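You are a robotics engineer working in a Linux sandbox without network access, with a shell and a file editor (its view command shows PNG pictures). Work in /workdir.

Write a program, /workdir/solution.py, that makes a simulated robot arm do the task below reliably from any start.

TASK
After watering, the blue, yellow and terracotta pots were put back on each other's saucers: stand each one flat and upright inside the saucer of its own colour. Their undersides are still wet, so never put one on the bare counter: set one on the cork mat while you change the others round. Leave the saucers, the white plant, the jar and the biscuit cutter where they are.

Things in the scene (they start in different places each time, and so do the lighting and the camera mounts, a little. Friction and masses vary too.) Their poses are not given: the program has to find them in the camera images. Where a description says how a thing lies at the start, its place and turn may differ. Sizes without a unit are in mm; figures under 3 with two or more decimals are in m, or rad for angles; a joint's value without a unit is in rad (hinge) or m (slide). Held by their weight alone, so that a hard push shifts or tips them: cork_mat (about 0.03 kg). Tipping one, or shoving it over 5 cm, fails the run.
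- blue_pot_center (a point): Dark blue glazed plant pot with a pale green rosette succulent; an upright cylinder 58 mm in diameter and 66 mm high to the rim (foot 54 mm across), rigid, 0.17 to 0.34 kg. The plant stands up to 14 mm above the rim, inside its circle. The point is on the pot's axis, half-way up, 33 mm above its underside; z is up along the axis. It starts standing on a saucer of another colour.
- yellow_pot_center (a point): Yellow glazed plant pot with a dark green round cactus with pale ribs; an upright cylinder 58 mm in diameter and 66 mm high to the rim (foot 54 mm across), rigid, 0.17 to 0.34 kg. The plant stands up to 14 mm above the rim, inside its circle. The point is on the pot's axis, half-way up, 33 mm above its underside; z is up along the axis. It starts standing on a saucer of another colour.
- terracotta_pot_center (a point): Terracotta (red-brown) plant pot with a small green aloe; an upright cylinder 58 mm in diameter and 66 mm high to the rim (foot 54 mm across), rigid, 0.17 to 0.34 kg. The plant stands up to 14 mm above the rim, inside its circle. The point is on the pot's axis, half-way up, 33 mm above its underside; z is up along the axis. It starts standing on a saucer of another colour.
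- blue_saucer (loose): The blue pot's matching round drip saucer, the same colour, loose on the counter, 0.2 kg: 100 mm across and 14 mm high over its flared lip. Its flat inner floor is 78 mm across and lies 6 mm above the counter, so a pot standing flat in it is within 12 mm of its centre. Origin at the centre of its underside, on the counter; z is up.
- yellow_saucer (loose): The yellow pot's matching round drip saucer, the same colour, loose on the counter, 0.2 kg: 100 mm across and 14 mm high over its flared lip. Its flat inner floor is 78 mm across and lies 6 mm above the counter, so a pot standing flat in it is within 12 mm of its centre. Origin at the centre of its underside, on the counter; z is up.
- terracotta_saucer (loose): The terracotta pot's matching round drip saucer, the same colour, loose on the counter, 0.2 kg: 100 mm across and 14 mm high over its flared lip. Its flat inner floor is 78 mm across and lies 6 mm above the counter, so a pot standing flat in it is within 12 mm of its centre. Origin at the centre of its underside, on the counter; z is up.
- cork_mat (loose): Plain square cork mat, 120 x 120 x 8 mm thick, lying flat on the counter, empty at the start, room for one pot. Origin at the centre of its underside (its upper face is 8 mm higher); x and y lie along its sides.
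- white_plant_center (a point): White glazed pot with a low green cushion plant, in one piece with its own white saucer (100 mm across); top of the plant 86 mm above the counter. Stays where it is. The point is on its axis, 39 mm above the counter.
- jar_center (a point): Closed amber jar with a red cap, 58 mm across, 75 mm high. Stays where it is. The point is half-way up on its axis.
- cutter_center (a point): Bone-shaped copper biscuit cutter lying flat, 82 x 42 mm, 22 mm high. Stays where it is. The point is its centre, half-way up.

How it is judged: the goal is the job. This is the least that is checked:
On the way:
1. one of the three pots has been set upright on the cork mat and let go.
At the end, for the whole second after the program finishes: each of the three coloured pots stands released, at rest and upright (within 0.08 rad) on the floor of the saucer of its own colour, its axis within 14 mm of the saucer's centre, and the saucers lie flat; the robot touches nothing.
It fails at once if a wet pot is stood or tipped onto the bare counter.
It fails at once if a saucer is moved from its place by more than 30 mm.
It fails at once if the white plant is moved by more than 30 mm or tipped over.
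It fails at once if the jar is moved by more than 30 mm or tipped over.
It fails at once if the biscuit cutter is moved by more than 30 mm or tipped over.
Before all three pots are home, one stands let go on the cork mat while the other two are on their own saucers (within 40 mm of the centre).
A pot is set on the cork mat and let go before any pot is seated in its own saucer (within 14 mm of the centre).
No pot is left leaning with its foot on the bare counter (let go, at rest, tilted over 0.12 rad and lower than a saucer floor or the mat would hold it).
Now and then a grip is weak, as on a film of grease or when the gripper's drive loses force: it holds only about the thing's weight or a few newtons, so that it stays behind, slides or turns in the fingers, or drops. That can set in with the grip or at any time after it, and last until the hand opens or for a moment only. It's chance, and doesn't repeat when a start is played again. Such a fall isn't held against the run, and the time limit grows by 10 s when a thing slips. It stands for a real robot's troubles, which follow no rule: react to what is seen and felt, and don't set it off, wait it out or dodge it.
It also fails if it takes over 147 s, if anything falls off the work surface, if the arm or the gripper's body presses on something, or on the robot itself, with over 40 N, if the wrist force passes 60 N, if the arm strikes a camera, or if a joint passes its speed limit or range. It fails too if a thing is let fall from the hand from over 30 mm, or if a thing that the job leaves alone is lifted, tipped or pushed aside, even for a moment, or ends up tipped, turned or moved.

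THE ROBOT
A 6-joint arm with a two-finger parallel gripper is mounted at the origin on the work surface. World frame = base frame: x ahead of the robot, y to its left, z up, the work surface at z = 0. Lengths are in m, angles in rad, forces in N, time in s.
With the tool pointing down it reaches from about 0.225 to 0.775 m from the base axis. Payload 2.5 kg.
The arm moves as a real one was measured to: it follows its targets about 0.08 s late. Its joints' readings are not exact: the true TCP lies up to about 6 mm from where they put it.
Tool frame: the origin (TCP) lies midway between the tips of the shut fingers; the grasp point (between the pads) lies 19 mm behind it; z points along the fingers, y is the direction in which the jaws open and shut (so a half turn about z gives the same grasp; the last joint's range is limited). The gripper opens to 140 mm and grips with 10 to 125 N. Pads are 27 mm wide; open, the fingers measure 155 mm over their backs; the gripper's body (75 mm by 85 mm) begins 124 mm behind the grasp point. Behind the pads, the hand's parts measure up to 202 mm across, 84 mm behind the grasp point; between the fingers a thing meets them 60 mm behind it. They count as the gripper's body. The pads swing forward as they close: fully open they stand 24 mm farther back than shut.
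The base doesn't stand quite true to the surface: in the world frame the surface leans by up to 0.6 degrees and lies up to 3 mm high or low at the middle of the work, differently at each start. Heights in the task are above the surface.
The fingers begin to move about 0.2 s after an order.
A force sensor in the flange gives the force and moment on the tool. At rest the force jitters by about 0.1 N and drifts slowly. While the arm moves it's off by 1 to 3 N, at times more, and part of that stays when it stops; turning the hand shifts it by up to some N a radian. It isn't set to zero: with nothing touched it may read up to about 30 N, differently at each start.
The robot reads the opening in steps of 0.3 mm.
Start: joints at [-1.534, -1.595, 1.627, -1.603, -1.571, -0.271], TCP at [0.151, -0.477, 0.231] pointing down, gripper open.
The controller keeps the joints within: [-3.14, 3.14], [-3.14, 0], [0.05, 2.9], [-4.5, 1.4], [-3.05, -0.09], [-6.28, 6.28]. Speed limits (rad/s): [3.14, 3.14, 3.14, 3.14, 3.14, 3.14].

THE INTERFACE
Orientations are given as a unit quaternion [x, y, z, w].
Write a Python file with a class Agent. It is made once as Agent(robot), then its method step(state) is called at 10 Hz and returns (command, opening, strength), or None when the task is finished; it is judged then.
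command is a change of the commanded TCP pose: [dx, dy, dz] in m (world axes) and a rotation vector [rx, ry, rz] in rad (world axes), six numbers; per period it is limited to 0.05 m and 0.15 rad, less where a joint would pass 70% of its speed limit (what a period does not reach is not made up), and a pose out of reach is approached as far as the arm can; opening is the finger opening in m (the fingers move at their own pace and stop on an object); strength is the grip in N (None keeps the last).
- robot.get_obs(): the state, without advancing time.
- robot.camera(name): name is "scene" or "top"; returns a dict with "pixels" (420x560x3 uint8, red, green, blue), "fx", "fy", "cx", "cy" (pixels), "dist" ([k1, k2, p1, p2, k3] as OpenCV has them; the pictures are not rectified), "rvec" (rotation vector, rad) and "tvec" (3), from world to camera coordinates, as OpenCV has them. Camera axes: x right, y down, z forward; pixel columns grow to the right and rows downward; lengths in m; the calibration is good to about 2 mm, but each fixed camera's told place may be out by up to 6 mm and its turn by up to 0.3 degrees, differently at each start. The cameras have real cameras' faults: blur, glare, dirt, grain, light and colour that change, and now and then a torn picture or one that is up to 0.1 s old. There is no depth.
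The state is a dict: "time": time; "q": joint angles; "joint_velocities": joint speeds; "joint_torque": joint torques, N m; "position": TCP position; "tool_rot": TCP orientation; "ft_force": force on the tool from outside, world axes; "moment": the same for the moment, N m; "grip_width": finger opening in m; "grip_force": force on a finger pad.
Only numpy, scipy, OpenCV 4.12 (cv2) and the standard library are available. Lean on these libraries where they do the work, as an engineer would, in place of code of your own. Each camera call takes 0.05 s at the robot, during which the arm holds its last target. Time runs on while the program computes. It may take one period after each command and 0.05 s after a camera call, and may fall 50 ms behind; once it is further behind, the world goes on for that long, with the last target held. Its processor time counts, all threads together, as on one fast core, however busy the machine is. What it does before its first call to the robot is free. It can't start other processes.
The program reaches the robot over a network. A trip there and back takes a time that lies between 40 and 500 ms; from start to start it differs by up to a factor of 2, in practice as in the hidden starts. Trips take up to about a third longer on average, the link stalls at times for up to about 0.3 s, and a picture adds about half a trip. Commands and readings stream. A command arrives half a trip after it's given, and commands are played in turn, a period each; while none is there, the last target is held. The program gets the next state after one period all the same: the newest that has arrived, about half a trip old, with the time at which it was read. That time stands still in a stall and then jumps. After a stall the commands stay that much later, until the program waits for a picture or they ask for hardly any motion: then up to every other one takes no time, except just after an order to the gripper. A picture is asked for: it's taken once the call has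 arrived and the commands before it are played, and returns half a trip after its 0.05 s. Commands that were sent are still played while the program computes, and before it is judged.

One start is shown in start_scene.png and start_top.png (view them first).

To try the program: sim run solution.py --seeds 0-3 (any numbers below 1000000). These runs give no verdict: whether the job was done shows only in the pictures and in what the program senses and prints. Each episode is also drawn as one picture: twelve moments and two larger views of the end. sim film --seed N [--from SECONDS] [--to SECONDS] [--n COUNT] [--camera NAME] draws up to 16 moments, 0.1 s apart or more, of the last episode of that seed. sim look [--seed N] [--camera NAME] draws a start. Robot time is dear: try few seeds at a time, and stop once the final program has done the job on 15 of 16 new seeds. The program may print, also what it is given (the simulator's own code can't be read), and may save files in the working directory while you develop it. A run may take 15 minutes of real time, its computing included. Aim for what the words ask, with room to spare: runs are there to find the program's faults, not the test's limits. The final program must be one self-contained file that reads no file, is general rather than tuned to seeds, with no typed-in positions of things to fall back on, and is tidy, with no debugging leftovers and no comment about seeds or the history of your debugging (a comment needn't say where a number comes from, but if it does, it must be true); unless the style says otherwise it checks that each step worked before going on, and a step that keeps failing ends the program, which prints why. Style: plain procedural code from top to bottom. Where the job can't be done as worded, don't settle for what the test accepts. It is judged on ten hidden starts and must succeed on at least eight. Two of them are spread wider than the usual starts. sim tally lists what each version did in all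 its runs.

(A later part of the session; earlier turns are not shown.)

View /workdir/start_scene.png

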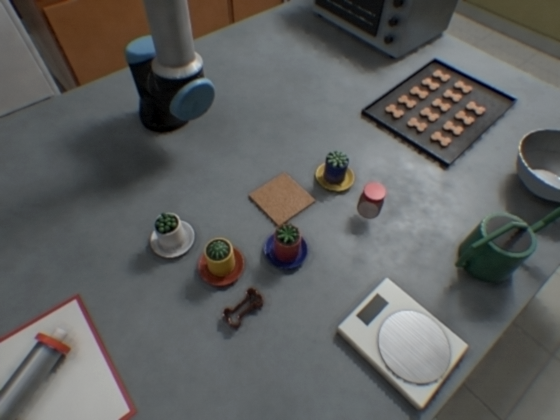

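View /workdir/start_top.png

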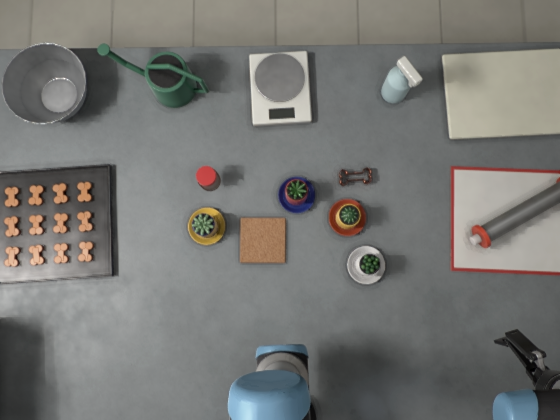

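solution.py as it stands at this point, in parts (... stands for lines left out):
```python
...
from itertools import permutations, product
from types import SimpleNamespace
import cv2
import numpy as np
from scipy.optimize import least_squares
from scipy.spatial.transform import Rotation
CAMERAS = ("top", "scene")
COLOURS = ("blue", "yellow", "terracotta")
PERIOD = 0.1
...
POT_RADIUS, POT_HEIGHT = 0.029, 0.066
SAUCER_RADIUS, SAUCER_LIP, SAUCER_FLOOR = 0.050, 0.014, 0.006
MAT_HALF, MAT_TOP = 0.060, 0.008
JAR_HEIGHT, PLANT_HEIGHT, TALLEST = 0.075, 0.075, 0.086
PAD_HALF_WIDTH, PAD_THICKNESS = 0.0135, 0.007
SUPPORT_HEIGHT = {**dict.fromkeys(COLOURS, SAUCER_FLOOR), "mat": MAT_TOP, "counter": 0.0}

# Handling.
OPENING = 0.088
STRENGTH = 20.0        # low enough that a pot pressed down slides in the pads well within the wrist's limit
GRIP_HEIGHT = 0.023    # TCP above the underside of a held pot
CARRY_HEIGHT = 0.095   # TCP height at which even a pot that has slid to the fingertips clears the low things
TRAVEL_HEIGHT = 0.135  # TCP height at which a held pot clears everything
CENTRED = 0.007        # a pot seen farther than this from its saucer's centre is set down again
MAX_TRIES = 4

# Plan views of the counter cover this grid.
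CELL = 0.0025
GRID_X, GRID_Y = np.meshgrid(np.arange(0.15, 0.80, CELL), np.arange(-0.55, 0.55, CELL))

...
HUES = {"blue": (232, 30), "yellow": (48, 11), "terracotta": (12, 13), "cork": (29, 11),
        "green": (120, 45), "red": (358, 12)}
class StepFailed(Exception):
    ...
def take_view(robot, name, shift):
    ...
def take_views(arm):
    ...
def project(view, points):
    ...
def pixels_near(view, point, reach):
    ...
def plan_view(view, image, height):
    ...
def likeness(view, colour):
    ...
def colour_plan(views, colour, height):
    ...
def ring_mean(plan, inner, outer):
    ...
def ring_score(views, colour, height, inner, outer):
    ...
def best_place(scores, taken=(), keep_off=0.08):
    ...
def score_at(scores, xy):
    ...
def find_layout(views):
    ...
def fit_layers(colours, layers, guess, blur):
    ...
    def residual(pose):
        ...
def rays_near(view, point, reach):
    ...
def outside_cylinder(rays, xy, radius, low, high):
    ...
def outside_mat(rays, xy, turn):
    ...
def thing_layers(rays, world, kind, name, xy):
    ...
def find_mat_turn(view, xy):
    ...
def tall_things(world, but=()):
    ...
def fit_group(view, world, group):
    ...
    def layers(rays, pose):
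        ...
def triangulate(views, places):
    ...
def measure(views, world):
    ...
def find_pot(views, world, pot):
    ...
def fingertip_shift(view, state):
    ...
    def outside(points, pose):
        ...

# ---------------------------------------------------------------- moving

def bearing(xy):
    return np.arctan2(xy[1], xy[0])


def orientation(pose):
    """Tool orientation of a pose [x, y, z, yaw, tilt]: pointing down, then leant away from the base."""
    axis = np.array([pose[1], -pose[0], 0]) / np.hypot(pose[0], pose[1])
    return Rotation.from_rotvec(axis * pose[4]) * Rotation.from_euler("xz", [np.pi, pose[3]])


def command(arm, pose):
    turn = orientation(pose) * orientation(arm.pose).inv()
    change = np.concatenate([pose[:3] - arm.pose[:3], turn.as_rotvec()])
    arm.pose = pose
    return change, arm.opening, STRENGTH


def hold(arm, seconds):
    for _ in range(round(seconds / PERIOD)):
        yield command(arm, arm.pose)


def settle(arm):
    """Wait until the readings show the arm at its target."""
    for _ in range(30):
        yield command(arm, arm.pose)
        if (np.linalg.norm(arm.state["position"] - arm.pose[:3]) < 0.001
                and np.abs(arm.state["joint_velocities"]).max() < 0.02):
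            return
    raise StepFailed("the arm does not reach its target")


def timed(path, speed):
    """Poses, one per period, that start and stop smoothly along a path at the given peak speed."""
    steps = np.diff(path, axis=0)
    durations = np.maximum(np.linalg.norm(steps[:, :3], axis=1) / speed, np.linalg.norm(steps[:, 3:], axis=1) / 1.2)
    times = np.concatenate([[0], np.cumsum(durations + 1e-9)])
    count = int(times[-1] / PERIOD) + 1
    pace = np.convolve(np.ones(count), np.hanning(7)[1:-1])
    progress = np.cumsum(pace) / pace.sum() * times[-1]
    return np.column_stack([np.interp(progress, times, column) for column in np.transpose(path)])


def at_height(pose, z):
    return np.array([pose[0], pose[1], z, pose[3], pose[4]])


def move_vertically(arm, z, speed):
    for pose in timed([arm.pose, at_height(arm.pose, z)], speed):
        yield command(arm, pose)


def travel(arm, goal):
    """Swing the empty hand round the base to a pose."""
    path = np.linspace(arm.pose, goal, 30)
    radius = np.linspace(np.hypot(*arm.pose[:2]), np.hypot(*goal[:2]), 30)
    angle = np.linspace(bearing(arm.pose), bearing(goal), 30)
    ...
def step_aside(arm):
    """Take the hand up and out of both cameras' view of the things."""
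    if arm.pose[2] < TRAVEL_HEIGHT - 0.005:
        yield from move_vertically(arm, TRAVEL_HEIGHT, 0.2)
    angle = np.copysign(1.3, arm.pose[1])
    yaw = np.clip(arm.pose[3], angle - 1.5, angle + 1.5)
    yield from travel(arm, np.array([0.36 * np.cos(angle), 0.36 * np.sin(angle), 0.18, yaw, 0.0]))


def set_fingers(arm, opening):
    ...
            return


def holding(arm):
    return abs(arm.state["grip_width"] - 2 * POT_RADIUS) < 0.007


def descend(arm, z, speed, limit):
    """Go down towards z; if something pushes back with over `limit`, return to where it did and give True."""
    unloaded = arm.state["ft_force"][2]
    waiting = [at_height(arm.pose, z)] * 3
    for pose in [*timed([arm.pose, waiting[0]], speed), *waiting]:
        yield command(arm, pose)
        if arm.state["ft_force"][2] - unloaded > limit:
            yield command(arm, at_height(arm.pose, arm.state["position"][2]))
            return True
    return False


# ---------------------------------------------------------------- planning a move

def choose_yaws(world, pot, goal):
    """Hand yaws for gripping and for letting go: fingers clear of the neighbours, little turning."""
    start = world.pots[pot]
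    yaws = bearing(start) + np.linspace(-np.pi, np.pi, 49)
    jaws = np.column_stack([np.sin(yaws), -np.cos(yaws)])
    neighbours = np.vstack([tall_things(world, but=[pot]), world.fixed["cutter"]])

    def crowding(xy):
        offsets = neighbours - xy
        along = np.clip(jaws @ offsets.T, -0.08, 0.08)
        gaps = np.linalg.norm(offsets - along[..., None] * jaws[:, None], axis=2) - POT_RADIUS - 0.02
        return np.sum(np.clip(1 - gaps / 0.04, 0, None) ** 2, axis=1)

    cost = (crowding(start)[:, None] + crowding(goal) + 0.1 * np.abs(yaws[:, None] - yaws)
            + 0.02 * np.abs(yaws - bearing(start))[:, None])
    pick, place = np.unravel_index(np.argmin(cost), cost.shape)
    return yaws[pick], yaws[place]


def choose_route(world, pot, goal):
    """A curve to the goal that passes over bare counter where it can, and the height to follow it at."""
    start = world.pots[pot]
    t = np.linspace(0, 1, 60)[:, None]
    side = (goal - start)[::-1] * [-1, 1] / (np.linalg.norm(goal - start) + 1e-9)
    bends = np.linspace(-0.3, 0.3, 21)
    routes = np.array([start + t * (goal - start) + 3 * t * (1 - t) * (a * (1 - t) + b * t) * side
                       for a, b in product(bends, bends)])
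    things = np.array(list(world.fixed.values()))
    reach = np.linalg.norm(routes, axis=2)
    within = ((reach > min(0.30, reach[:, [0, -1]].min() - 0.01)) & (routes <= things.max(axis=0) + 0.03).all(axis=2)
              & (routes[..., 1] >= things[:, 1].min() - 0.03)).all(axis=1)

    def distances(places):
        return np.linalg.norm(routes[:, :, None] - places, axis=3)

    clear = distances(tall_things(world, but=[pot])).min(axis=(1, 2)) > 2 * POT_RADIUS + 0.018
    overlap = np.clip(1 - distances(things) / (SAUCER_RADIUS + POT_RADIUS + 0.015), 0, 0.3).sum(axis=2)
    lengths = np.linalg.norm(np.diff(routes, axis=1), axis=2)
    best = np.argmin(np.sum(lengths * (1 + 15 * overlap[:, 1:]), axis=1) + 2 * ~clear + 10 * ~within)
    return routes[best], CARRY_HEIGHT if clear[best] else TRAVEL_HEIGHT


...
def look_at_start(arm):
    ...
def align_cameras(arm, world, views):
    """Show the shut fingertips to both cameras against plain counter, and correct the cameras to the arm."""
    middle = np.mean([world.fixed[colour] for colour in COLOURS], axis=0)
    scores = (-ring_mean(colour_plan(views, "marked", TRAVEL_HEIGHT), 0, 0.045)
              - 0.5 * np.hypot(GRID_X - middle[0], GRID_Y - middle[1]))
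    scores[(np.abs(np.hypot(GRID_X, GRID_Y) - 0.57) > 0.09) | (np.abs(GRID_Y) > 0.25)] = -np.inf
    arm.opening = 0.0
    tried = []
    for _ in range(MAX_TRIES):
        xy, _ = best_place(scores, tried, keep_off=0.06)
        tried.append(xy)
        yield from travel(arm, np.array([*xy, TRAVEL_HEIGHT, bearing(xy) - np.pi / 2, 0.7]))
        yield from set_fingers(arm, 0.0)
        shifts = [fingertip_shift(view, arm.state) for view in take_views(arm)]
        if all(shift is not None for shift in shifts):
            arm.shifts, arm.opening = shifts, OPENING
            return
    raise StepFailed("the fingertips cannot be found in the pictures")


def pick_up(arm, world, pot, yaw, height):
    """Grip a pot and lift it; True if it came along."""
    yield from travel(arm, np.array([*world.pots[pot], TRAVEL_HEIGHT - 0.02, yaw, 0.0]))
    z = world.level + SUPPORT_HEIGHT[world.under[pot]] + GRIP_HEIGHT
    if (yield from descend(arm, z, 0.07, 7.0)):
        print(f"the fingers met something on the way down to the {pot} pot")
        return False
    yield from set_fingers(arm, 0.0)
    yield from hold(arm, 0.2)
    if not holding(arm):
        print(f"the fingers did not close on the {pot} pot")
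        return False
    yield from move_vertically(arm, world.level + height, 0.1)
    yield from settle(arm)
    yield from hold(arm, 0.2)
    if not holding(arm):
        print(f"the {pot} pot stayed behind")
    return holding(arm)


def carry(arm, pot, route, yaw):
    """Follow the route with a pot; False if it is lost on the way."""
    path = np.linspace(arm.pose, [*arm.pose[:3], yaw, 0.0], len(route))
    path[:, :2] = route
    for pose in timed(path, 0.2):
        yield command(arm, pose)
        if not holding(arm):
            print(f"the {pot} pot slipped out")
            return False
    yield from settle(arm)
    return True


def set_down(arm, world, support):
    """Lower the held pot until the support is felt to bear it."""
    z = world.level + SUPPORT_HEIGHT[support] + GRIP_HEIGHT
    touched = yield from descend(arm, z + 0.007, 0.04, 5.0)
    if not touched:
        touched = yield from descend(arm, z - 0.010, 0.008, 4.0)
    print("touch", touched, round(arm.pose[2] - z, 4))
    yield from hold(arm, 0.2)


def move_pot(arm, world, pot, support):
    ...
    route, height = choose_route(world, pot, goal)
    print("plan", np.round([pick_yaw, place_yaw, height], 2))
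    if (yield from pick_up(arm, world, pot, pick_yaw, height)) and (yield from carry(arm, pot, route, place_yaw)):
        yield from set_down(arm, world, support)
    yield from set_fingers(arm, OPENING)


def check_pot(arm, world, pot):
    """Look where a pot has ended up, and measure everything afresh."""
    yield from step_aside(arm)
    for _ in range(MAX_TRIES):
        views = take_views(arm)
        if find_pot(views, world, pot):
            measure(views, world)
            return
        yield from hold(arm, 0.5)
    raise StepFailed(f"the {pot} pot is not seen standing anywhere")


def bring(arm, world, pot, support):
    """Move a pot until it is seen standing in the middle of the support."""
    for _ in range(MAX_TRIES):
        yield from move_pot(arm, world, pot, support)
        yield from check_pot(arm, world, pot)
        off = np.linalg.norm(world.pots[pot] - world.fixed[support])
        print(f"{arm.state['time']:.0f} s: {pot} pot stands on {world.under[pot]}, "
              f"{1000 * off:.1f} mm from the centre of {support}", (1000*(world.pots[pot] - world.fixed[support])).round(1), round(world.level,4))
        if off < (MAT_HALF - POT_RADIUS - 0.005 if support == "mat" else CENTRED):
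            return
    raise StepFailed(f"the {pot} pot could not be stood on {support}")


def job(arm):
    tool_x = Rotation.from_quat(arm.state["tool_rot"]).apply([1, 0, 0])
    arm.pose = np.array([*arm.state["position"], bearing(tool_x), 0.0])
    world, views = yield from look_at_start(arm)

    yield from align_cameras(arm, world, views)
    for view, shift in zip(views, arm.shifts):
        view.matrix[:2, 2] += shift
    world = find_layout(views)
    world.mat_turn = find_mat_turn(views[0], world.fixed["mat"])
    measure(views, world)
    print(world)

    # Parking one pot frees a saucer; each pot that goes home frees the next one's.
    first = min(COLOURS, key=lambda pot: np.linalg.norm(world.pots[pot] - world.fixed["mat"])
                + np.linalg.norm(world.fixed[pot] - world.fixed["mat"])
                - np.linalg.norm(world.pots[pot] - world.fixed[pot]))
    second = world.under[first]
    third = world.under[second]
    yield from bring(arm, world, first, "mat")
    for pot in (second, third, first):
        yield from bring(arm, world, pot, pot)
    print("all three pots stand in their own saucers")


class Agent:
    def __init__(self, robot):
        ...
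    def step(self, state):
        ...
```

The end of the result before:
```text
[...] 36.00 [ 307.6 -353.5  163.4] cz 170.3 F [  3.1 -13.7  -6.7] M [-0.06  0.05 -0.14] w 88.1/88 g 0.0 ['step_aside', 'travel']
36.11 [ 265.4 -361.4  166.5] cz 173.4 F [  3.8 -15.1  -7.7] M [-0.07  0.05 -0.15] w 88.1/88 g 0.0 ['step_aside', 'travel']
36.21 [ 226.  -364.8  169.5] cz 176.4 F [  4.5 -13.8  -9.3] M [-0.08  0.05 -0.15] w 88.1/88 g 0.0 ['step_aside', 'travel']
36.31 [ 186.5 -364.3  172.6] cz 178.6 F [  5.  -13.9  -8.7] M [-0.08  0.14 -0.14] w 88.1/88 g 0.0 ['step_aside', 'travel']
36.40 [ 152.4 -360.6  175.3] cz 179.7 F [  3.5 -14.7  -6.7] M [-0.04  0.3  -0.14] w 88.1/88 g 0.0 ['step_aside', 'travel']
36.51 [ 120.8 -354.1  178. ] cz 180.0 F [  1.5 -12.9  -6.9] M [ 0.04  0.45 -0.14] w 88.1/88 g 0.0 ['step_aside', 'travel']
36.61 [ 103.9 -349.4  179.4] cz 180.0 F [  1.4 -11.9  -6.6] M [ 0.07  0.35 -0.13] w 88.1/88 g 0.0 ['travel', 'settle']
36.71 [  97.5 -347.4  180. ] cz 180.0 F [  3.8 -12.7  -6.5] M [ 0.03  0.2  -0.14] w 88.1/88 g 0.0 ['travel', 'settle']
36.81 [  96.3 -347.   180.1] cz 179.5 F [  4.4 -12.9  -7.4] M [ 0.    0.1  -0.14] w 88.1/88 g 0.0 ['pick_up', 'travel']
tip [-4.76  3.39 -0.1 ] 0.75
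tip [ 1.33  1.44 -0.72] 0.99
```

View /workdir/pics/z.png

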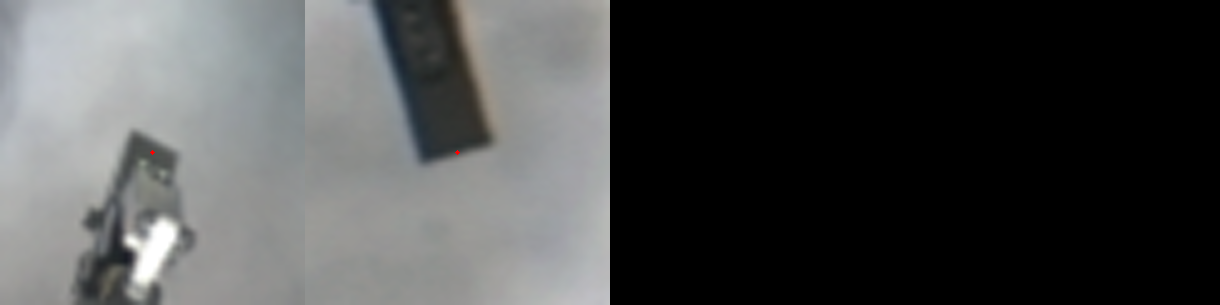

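```bash
cd /workdir; python3 - <<'E'
s=open('solution.py').read()
s=s.replace('colour_plan(views, "marked", TRAVEL_HEIGHT)','colour_plan(views, "marked", SHOW_HEIGHT)')
s=s.replace("np.abs(np.hypot(GRID_X, GRID_Y) - 0.57) > 0.09","np.abs(np.hypot(GRID_X, GRID_Y) - 0.59) > 0.07")
s=s.replace("np.array([*xy, TRAVEL_HEIGHT, bearing(xy) - np.pi / 2, 0.7])","np.array([*xy, SHOW_HEIGHT, bearing(xy) - np.pi / 2, 1.05])")
s=s.replace("CENTRED =","SHOW_HEIGHT = 0.15     # TCP height at which the fingertips are shown to the cameras\nCENTRED =")
s=s.replace("    print(world)\n","")
open('solution.py','w').write(s)
E
cat solution.py wrap.py > dev.py; sim run dev.py --seeds 8-13
```

```text
seed 8: ran (73.1 s, 2.69 s of it while the program computed)
  peaks (forces smoothed over 0.04 s; joint_speed as a share of its limit): {'wrist_N': 25.96, 'joint_speed': 0.69}
  printed:
    /workdir/data/run_1799217222_29.pkl
    tip [ 0.37  0.83 -0.38] 0.97
    tip [ 1.9   3.31 -0.31] 0.99
    plan [-0.74 -0.74  0.1 ]
    touch True 0.0016
    20 s: blue pot stands on mat, 2.6 mm from the centre of mat [ 0.  -2.6] 0.0022
    plan [0.53 0.53 0.1 ]
    touch True 0.001
    37 s: yellow pot stands on yellow, 6.1 mm from the centre of yellow [2.1 5.7] 0.0022
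    plan [0.73 0.73 0.1 ]
    touch True 0.0004
    54 s: terracotta pot stands on terracotta, 2.7 mm from the centre of terracotta [0.7 2.6] 0.0024
    plan [-0.55 -0.55  0.1 ]
    touch True -0.0001
    70 s: blue pot stands on blue, 2.2 mm from the centre of blue [ 0.5 -2.1] 0.0024
    all three pots stand in their own saucers
seed 9: ran (73.48 s, 2.04 s of it while the program computed)
  peaks (forces smoothed over 0.04 s; joint_speed as a share of its limit): {'wrist_N': 21.54, 'joint_speed': 0.53}
  printed:
    /workdir/data/run_1799217223_9520.pkl
    tip [-0.42 -1.89 -0.49] 0.95
    tip [-1.66 -1.03 -0.45] 0.98
    plan [-0.29 -0.29  0.1 ]
    touch True -0.0001
    20 s: blue pot stands on mat, 2.8 mm from the centre of mat [2. 2.] 0.0003
    plan [1.  1.  0.1]
    touch True 0.0033
    39 s: yellow pot stands on yellow, 6.6 mm from the centre of yellow [-2.1  6.3] 0.0006
    plan [0.25 0.25 0.1 ]
    touch True 0.0035
    55 s: terracotta pot stands on terracotta, 1.5 mm from the centre of terracotta [-0.  -1.5] 0.0008
    plan [-0.47 -0.47  0.1 ]
    touch True -0.0002
    71 s: blue pot stands on blue, 3.0 mm from the centre of blue [ 2.  -2.3] 0.0008
    all three pots stand in their own saucers
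seed 10: ran (73.61 s, 2.72 s of it while the program computed)
  peaks (forces smoothed over 0.04 s; joint_speed as a share of its limit): {'wrist_N': 24.84, 'joint_speed': 0.52}
  printed:
    /workdir/data/run_1799217223_57418.pkl
    tip [-0.29  1.6  -0.36] 0.98
    tip [ 2.13 -0.53 -0.54] 0.99
    plan [-0.38 -0.38  0.1 ]
    touch True 0.0015
    20 s: terracotta pot stands on mat, 2.6 mm from the centre of mat [2.3 1.1] 0.0029
    plan [0.51 0.51 0.1 ]
    touch True -0.0008
    38 s: blue pot stands on blue, 3.4 mm from the centre of blue [-0.5  3.4] 0.0023
    plan [0.59 0.59 0.1 ]
    touch True -0.0003
    54 s: yellow pot stands on yellow, 1.4 mm from the centre of yellow [ 0.3 -1.4] 0.0024
    plan [-0.76 -0.76  0.1 ]
    touch True 0.0005
    71 s: terracotta pot stands on terracotta, 1.6 mm from the centre of terracotta [ 0.3 -1.6] 0.0025
    all three pots stand in their own saucers
seed 11: ran (77.25 s, 2.78 s of it while the program computed)
  peaks (forces smoothed over 0.04 s; joint_speed as a share of its limit): {'wrist_N': 16.75, 'joint_speed': 0.54}
  printed:
    /workdir/data/run_1799217222_45636.pkl
    tip [ 0.02  4.03 -0.52] 0.97
    tip [-3.01  0.39 -0.39] 0.93
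    plan [-0.46 -0.46  0.1 ]
    touch True -0.0004
    21 s: terracotta pot stands on mat, 1.1 mm from the centre of mat [0.7 0.8] 0.0021
    plan [-0.02 -0.02  0.1 ]
    touch True 0.0017
    38 s: blue pot stands on blue, 4.8 mm from the centre of blue [2.1 4.3] 0.0021
    plan [0.23 0.23 0.1 ]
    touch True 0.0023
    56 s: yellow pot stands on yellow, 1.8 mm from the centre of yellow [0.2 1.8] 0.0025
    plan [-0.19 -0.19  0.1 ]
    touch True -0.0025
    74 s: terracotta pot stands on terracotta, 5.2 mm from the centre of terracotta [ 0.9 -5.1] 0.0023
    all three pots stand in their own saucers
seed 12: ran (76.33 s, 2.68 s of it while the program computed)
  peaks (forces smoothed over 0.04 s; joint_speed as a share of its limit): {'wrist_N': 24.64, 'joint_speed': 0.48}
  printed:
    /workdir/data/run_1799217338_44742.pkl
    tip [-1.55  0.85 -0.33] 0.97
    tip [-0.21  2.77 -0.36] 0.99
    plan [0.11 0.11 0.1 ]
    touch True 0.0043
    22 s: terracotta pot stands on mat, 4.8 mm from the centre of mat [-2.   4.4] 0.004
    plan [-0.29 -0.29  0.1 ]
    touch True -0.0005
    39 s: blue pot stands on blue, 4.2 mm from the centre of blue [ 2.4 -3.5] 0.0046
    plan [-0.42 -0.42  0.1 ]
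    touch True -0.0022
    57 s: yellow pot stands on yellow, 1.5 mm from the centre of yellow [1.5 0.3] 0.0044
    plan [-0.21 -0.21  0.1 ]
    touch True -0.0002
    74 s: terracotta pot stands on terracotta, 5.8 mm from the centre of terracotta [-0.4  5.8] 0.0045
    all three pots stand in their own saucers
seed 13: ran (74.06 s, 2.48 s of it while the program computed)
  peaks (forces smoothed over 0.04 s; joint_speed as a share of its limit): {'wrist_N': 29.45, 'joint_speed': 0.67}
  printed:
    /workdir/data/run_1799217347_10204.pkl
    tip [-1.58 -0.77 -0.19] 0.97
    tip [-0.73 -0.04 -0.45] 0.97
    plan [0.69 0.69 0.1 ]
    touch True -0.0017
    22 s: terracotta pot stands on mat, 2.0 mm from the centre of mat [-0.6  1.9] 0.0029
    plan [-1.08 -1.08  0.1 ]
    touch True 0.001
    38 s: blue pot stands on blue, 5.2 mm from the centre of blue [-1.2 -5. ] 0.0031
    plan [-0.49 -0.49  0.1 ]
    touch True 0.0016
    55 s: yellow pot stands on yellow, 1.8 mm from the centre of yellow [ 0.7 -1.7] 0.0033
    plan [-0.26 -0.26  0.1 ]
    touch True -0.0003
    72 s: terracotta pot stands on terracotta, 0.5 mm from the centre of terracotta [-0.4  0.4] 0.0033
    all three pots stand in their own saucers
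seed 8 drawn, picture: /workdir/pics/film_28_8.png
seed 9 drawn, picture: /workdir/pics/film_28_9.png
seed 10 drawn, picture: /workdir/pics/film_28_10.png
seed 11 drawn, picture: /workdir/pics/film_28_11.png
seed 12 drawn, picture: /workdir/pics/film_28_12.png
seed 13 drawn, picture: /workdir/pics/film_28_13.png
6 run
```

```bash
cd /workdir; cat > an.py <<'E'
import pickle,sys,glob,numpy as np
for f in sys.argv[1:]:
    log,pics=pickle.load(open(f,'rb'))
    v=np.array([l[0]['joint_velocities'] for l in log]); i,j=np.unravel_index(abs(v).argmax(),v.shape); q=np.array([l[0]['q'] for l in log])
    print(f,'vmax %.2f joint %d t %.1f'%(abs(v).max(),j+1,log[i][0]['time']),log[i][3][1:],'q3max %.2f q5 %.2f'%(q[:,2].max(),q[:,4].max()))
    prev=False
    for k,(st,pose,op,names) in enumerate(log):
        now='set_down' in names
        if now and not prev:
            c=[l for l in log[max(0,k-70):k] if 'carry' in l[3]]
            b=lambda l: np.arctan2(l[1][1],l[1][0])
            w=[l for l in log[max(0,k-70):k]if 'carry' in l[3]]
            print('   to',pose[:2].round(2),'dq1 last %.3f'%(b(c[-1])-b(c[-8])),'g min %.1f w'%min(l[0]['grip_force'] for l in c),set(round(l[0]['grip_width']*1000,1) for l in c))
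        prev=now
E
python3 an.py data/run_1799217222_29.pkl data/run_1799217223_9520.pkl data/run_1799217223_57418.pkl data/run_1799217222_45636.pkl data/run_1799217338_44742.pkl data/run_1799217347_10204.pkl
```

View /workdir/pics/film_28_9.png

```text
data/run_1799217222_29.pkl vmax 2.02 joint 4 t 2.2 ['align_cameras', 'travel'] q3max 2.70 q5 -1.10
   to [ 0.49 -0.07] dq1 last 0.075 g min 22.0 w {57.3}
   to [ 0.34 -0.3 ] dq1 last -0.114 g min 20.5 w {56.7}
   to [0.5  0.07] dq1 last 0.020 g min 20.9 w {56.7}
   to [0.65 0.05] dq1 last 0.052 g min 20.5 w {56.7}
data/run_1799217223_9520.pkl vmax 1.65 joint 4 t 5.9 ['bring', 'move_pot', 'pick_up', 'travel'] q3max 2.60 q5 -1.17
   to [ 0.5  -0.11] dq1 last 0.093 g min 20.6 w {56.7}
   to [ 0.54 -0.24] dq1 last 0.001 g min 23.8 w {56.7}
   to [0.37 0.34] dq1 last 0.112 g min 21.3 w {56.7}
   to [0.45 0.12] dq1 last 0.124 g min 20.4 w {57.3}
data/run_1799217223_57418.pkl vmax 1.62 joint 4 t 2.6 ['align_cameras', 'travel'] q3max 2.45 q5 -1.23
   to [ 0.38 -0.21] dq1 last -0.027 g min 20.4 w {57.3}
   to [ 0.61 -0.24] dq1 last -0.030 g min 20.4 w {57.0}
   to [0.62 0.07] dq1 last 0.043 g min 20.3 w {57.3}
   to [ 0.45 -0.03] dq1 last 0.126 g min 20.4 w {57.5, 57.3}
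data/run_1799217222_45636.pkl vmax 1.70 joint 4 t 6.2 ['bring', 'move_pot', 'pick_up', 'travel'] q3max 2.69 q5 -1.11
   to [ 0.63 -0.12] dq1 last 0.086 g min 20.9 w {56.7}
   to [ 0.61 -0.3 ] dq1 last -0.050 g min 20.7 w {56.7}
   to [ 0.53 -0.01] dq1 last -0.102 g min 20.4 w {57.0}
   to [0.36 0.34] dq1 last 0.103 g min 20.3 w {57.3}
data/run_1799217338_44742.pkl vmax 1.39 joint 6 t 24.0 ['bring', 'move_pot', 'pick_up', 'travel'] q3max 2.79 q5 -1.03
   to [ 0.68 -0.15] dq1 last -0.028 g min 20.4 w {57.3}
   to [0.5  0.36] dq1 last 0.043 g min 20.4 w {56.7}
   to [0.43 0.04] dq1 last 0.078 g min 20.4 w {57.3}
   to [ 0.55 -0.25] dq1 last -0.078 g min 20.4 w {57.0}
data/run_1799217347_10204.pkl vmax 2.11 joint 6 t 24.3 ['bring', 'move_pot', 'pick_up', 'travel'] q3max 2.80 q5 -1.02
   to [ 0.58 -0.15] dq1 last -0.049 g min 20.4 w {57.3}
   to [0.41 0.18] dq1 last 0.122 g min 20.3 w {57.3}
   to [ 0.41 -0.12] dq1 last 0.055 g min 20.4 w {57.3}
   to [ 0.63 -0.34] dq1 last -0.063 g min 20.4 w {56.7}
```

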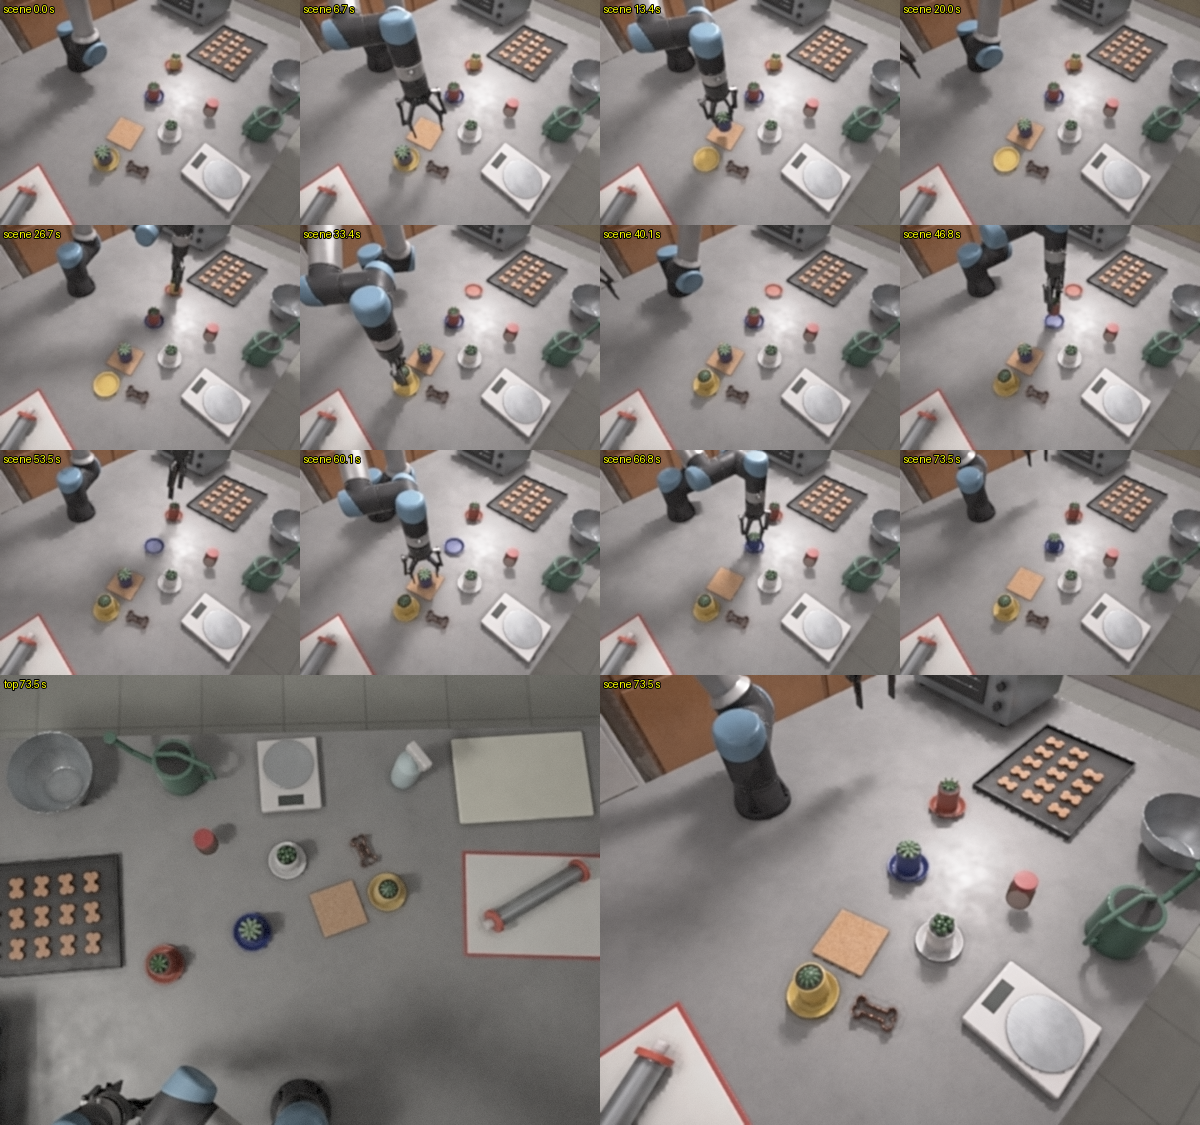

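```bash
cd /workdir; cat > reg.py <<'E'
import numpy as np
# seed, x, y, direction, ex, ey
D=np.array([
[8,.49,-.07,1,0,-2.6],[8,.34,-.3,-1,2.1,5.7],[8,.5,.07,1,.7,2.6],[8,.65,.05,1,.5,-2.1],
[9,.5,-.11,1,2,2],[9,.54,-.24,-1,-2.1,6.3],[9,.37,.34,1,0,-1.5],[9,.45,.12,1,2,-2.3],
[10,.38,-.21,-1,2.3,1.1],[10,.61,-.24,-1,-.5,3.4],[10,.62,.07,1,.3,-1.4],[10,.45,-.03,1,.3,-1.6],
[11,.63,-.12,1,.7,.8],[11,.61,-.3,-1,2.1,4.3],[11,.53,-.01,-1,.2,1.8],[11,.36,.34,1,.9,-5.1],
[12,.68,-.15,-1,-2,4.4],[12,.5,.36,1,2.4,-3.5],[12,.43,.04,1,1.5,.3],[12,.55,-.25,-1,-.4,5.8],
[13,.58,-.15,-1,-.6,1.9],[13,.41,.18,1,-1.2,-5],[13,.41,-.12,1,.7,-1.7],[13,.63,-.34,-1,-.4,.4],
[1,.61,.14,1,.1,-4.7],[1,.65,-.07,1,1.1,-2.9],[1,.66,-.27,-1,.4,-.3],[1,.54,-.14,-1,1.5,-.4]])
S=(D[:,:1]==np.unique(D[:,0])).astype(float)
for name,A in (('dir',D[:,3:4]),('y',D[:,2:3]),('both',D[:,2:4])):
    M=np.c_[A,S]; c=np.linalg.lstsq(M,D[:,5],rcond=None)[0]; print(name,c.round(1),np.std(M@c-D[:,5]).round(2))
E
python3 reg.py
cat > replay.py <<'E'
import pickle,sys,numpy as np,solution as S,cv2
from types import SimpleNamespace as N
cv2.setNumThreads(1)
# start pictures: pot-minus-saucer against y per camera, and camera disagreement against y
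import glob
class R:
    def __init__(s,d): s.d={k:list(d[k]) for k in S.CAMERAS}
    def camera(s,n): return s.d[n].pop()
O=[]
for f in sorted(glob.glob('data/g*.pkl')):
    d=pickle.load(open(f,'rb')); v=S.take_views(N(robot=R(d),shifts=np.zeros((2,2)))); w=S.find_layout(v); o=[]
    for p,s in w.under.items():
        a,b=[S.fit_group(x,w,[('support',s,w.fixed[s]),('pot',p,w.pots[p])]) for x in v]
        o.append(np.r_[a[0],1000*(a[1]-a[0]),1000*(b[1]-b[0]),1000*(a[0]-b[0])])
    o=np.array(o); O.append(o-o.mean(0))
O=np.vstack(O); print(np.linalg.lstsq(O[:,:2],O[:,2:],rcond=None)[0].round(1))
E
python3 replay.py
```

```text
dir [-2.6 -2.1  2.2  2.4  0.4  0.5  1.8 -1.1] 1.67
y [-13.7  -3.2   0.    1.5  -1.    0.1   1.8  -2.6] 1.47
both [-9.  -1.3 -2.8  1.   2.  -0.5  0.2  1.7 -2.1] 1.23
[[ 1.6 -8.7  6.6 -9.2 -0.7 -1.5]
 [ 3.3 -0.3  4.2  3.2  2.3  1.5]]
```

```bash
cd /workdir; python3 - <<'E'
s=open('solution.py').read()
def rep(a,b):
    global s
    assert s.count(a)==1,a
    s=s.replace(a,b)
def between(a,b,new):
    global s
    i=s.index(a); j=s.index(b,i); s=s[:i]+new+s[j:]
rep("STRENGTH = 20.0 ","STRENGTH = 15.0 ")
rep("GRIP_HEIGHT = 0.023 ","GRIP_HEIGHT = 0.025 ")
rep("CENTRED = 0.007 ","CENTRED = 0.008 ")
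rep("- 0.59) > 0.07","- 0.60) > 0.06")
between("def orientation(pose)","def command",'''def orientation(pose):
    """Tool orientation of a pose [x, y, z, twist, tilt].

    The tool points down with its x axis away from the base, is turned by the twist, then leant outwards.
    """
    return Rotation.from_euler("xzyz", [np.pi, pose[3], -pose[4], bearing(pose)])


''')
between("def settle(arm)","def at_height",'''def settle(arm):
    """Wait until the readings show the arm still at its target, making up any motion it has dropped."""
    for _ in range(MAX_TRIES):
        for _ in range(15):
            yield command(arm, arm.pose)
            shift = arm.pose[:3] - arm.state["position"]
            turn = (orientation(arm.pose) * Rotation.from_quat(arm.state["tool_rot"]).inv()).as_rotvec()
            still = np.abs(arm.state["joint_velocities"]).max() < 0.02
            if still and np.linalg.norm(shift) < 0.0012 and np.linalg.norm(turn) < 0.01:
                return
        if still:
            for _ in range(5):
                yield np.concatenate([shift, turn]) / 5, arm.opening, STRENGTH
    raise StepFailed("the arm does not reach its target")


def timed(path, speed):
    """Poses, one per period, that start and stop smoothly along a path at the given peak speed."""
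    path = np.asarray(path)
    steps = np.diff(path, axis=0)
    swing = np.diff(bearing(path.T))
    turning = np.max(np.abs([swing, steps[:, 3], swing + steps[:, 3]]), axis=0)
    durations = np.maximum(np.linalg.norm(steps[:, :3], axis=1) / speed, np.hypot(turning / 1.3, steps[:, 4] / 0.7))
    times = np.concatenate([[0], np.cumsum(durations + 1e-9)])
    pace = np.convolve(np.ones(int(times[-1] / PERIOD) + 1), np.hanning(7)[1:-1])
    progress = np.cumsum(pace) / pace.sum() * times[-1]
    return np.column_stack([np.interp(progress, times, column) for column in path.T])


''')
rep('''    yaw = np.clip(arm.pose[3], angle - 1.5, angle + 1.5)
''','')
rep("0.18, yaw, 0.0]","0.18, 0.0, 0.0]")
between("def descend(","# ---------------------------------------------------------------- planning",'''def descend(arm, z, speed, limit):
    """Go down towards z. Gives True, back where it happened, if something pushes up or the grip changes."""
    before = arm.state
    end = at_height(arm.pose, z)
    for pose in [*timed([arm.pose, end], speed), end, end, end]:
        yield command(arm, pose)
        if (arm.state["ft_force"][2] - before["ft_force"][2] > limit
                or abs(arm.state["grip_width"] - before["grip_width"]) > 0.004):
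            yield command(arm, at_height(arm.pose, arm.state["position"][2]))
            return True
    return False


''')
between("def choose_yaws","def choose_route",'''def choose_twists(world, pot, goal):
    """Twists of the hand for gripping and for letting go that keep the fingers clear of the neighbours.

    Small, equal twists are preferred: an error in the arm's reach then cancels between the two.
    """
    twists = np.linspace(-np.pi, np.pi, 49)
    neighbours = np.vstack([tall_things(world, but=[pot]), world.fixed["cutter"]])

    def crowding(xy):
        jaws = np.column_stack([np.sin(twists + bearing(xy)), -np.cos(twists + bearing(xy))])
        offsets = neighbours - xy
        along = np.clip(jaws @ offsets.T, -0.08, 0.08)
        gaps = np.linalg.norm(offsets - along[..., None] * jaws[:, None], axis=2) - POT_RADIUS - 0.02
        return np.sum(np.clip(1 - gaps / 0.04, 0, None) ** 2, axis=1) + 0.04 * np.abs(twists)

    cost = crowding(world.pots[pot])[:, None] + crowding(goal) + 0.05 * (twists[:, None] - twists) ** 2
    pick, place = np.unravel_index(np.argmin(cost), cost.shape)
    return twists[pick], twists[place]


''')
rep("bearing(xy) - np.pi / 2, 1.05","-np.pi / 2, 1.05")
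between("def set_down","def check_pot",'''def set_down(arm, world, pot, support):
    """Lower the held pot until the support is felt to bear it."""
    z = world.level + SUPPORT_HEIGHT[support] + GRIP_HEIGHT
    if (yield from descend(arm, z + 0.009, 0.035, 4.5)):
        print(f"the {pot} pot was felt early: it may have slid in the fingers")
        yield from move_vertically(arm, arm.pose[2] + 0.002, 0.02)
        yield from settle(arm)
    if not holding(arm):
        print(f"the {pot} pot slipped out")
    elif not (yield from descend(arm, z - 0.010, 0.006, 2.8)):
        print(f"the {pot} pot was not felt to touch down")
    print("touch", round(arm.pose[2] - z, 4))
    yield from hold(arm, 0.2)


def move_pot(arm, world, pot, support, goal):
    pick_twist, place_twist = choose_twists(world, pot, goal)
    route, height = choose_route(world, pot, goal)
    print("plan", np.round([pick_twist, place_twist, height], 2), goal.round(2))
    if (yield from pick_up(arm, world, pot, pick_twist, height)) and (yield from carry(arm, pot, route, place_twist)):
        yield from set_down(arm, world, pot, support)
    yield from set_fingers(arm, OPENING)


''')
rep("def pick_up(arm, world, pot, yaw, height)","def pick_up(arm, world, pot, twist, height)")
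rep("TRAVEL_HEIGHT - 0.02, yaw, 0.0]","TRAVEL_HEIGHT - 0.02, twist, 0.0]")
rep("def carry(arm, pot, route, yaw)","def carry(arm, pot, route, twist)")
rep("[*arm.pose[:3], yaw, 0.0]","[*arm.pose[:3], twist, 0.0]")
rep('''    arm.pose = np.array([*arm.state["position"], bearing(tool_x), 0.0])''','''    arm.pose = np.array([*arm.state["position"], bearing(tool_x) - bearing(arm.state["position"]), 0.0])''')
between("def bring(","def job(",'''def bring(arm, world, pot, support):
    """Move a pot, as often as it takes, until it is seen standing in the middle of the support."""
    allowed = MAT_HALF - POT_RADIUS - 0.005 if support == "mat" else CENTRED
    correction = np.zeros(2)
    for _ in range(MAX_TRIES):
        yield from move_pot(arm, world, pot, support, world.fixed[support] + correction)
        yield from check_pot(arm, world, pot)
        miss = world.pots[pot] - world.fixed[support]
        print(f"{arm.state['time']:.0f} s: {pot} pot stands on {world.under[pot]}, "
              f"{1000 * np.linalg.norm(miss):.1f} mm from the centre of {support}", (1000*miss).round(1), round(world.level,4))
        if np.linalg.norm(miss) < allowed:
            return
        if np.linalg.norm(miss) < 2 * CENTRED:
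            correction -= 0.4 * miss
    raise StepFailed(f"the {pot} pot could not be stood on {support}")


''')
open('solution.py','w').write(s)
E
cat > inject.py <<'E'

# fault injection for testing the recovery
_B=Agent; _pick=pick_up; _n=[0]
def pick_up(arm,world,pot,twist,height):
    global GRIP_HEIGHT
    _n[0]+=1; g=GRIP_HEIGHT
    if _n[0]==1: GRIP_HEIGHT=g+0.022; print('INJECT high grip')
    r=yield from _pick(arm,world,pot,twist,height)
    GRIP_HEIGHT=g
    return r
class Agent(_B):
    left=0; done=set(); k=0
    def step(s,st):
        out=_B.step(s,st)
        if out is None: return None
        names=s.log[-1][3]
        s.k=s.k+1 if 'carry' in names else 0
        if _n[0] in (2,4) and _n[0] not in s.done and s.k==(9 if _n[0]==2 else 6):
            s.done.add(_n[0]); s.left=3; print('INJECT drop',st['time'])
        if s.left: s.left-=1; return out[0],0.062,out[2]
        return out
E
cat solution.py wrap.py inject.py > devi.py; sim run devi.py --seeds 2-3
```

```text
seed 2: ran (2.48 s, 0.33 s of it while the program computed)
  peaks (forces smoothed over 0.04 s; joint_speed as a share of its limit): {'wrist_N': 0.02, 'joint_speed': 0.0}
  printed:
    Traceback (most recent call last):
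      File "/workdir/devi.py", line 633, in step
        try: out=_A.step(s,st)
                 ~~~~~~~^^^^^^
      File "/workdir/devi.py", line 617, in step
        return next(self.steps, None)
      File "/workdir/devi.py", line 589, in job
        yield from align_cameras(arm, world, views)
      File "/workdir/devi.py", line 489, in align_cameras
        yield from travel(arm, np.array([*xy, SHOW_HEIGHT, -np.pi / 2, 1.05]))
      File "/workdir/devi.py", line 379, in travel
        yield command(arm, pose)
              ~~~~~~~^^^^^^^^^^^
      File "/workdir/devi.py", line 323, in command
        turn = orientation(pose) * orientation(arm.pose).inv()
               ~~~~~~~~~~~^^^^^^
      File "/workdir/devi.py", line 319, in orientation
        return Rotation.from_euler("xzyz", [np.pi, pose[3], -pose[4], bearing(pose)])
               ~~~~~~~~~~~~~~~~~~~^^^^^^^^^^^^^^^^^^^^^^^^^^^^^^^^^^^^^^^^^^^^^^^^^^^
      File "scipy/spatial/transform/_rotation.pyx", line 1413, in scipy.spatial.transform._rotation.Rotation.from_euler
    ValueError: Expected axis specification to be a non-empty string of upto 3 characters, got xzyz
    
    /workdir/data/run_1799217701_26513.pkl
seed 3: ran (2.46 s, 0.35 s of it while the program computed)
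  peaks (forces smoothed over 0.04 s; joint_speed as a share of its limit): {'wrist_N': 0.02, 'joint_speed': 0.0}
  printed:
    Traceback (most recent call last):
      File "/workdir/devi.py", line 633, in step
        try: out=_A.step(s,st)
                 ~~~~~~~^^^^^^
      File "/workdir/devi.py", line 617, in step
        return next(self.steps, None)
      File "/workdir/devi.py", line 589, in job
        yield from align_cameras(arm, world, views)
      File "/workdir/devi.py", line 489, in align_cameras
        yield from travel(arm, np.array([*xy, SHOW_HEIGHT, -np.pi / 2, 1.05]))
      File "/workdir/devi.py", line 379, in travel
        yield command(arm, pose)
              ~~~~~~~^^^^^^^^^^^
      File "/workdir/devi.py", line 323, in command
        turn = orientation(pose) * orientation(arm.pose).inv()
               ~~~~~~~~~~~^^^^^^
      File "/workdir/devi.py", line 319, in orientation
        return Rotation.from_euler("xzyz", [np.pi, pose[3], -pose[4], bearing(pose)])
               ~~~~~~~~~~~~~~~~~~~^^^^^^^^^^^^^^^^^^^^^^^^^^^^^^^^^^^^^^^^^^^^^^^^^^^
      File "scipy/spatial/transform/_rotation.pyx", line 1413, in scipy.spatial.transform._rotation.Rotation.from_euler
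    ValueError: Expected axis specification to be a non-empty string of upto 3 characters, got xzyz
    
    /workdir/data/run_1799217701_61837.pkl
2 run
```

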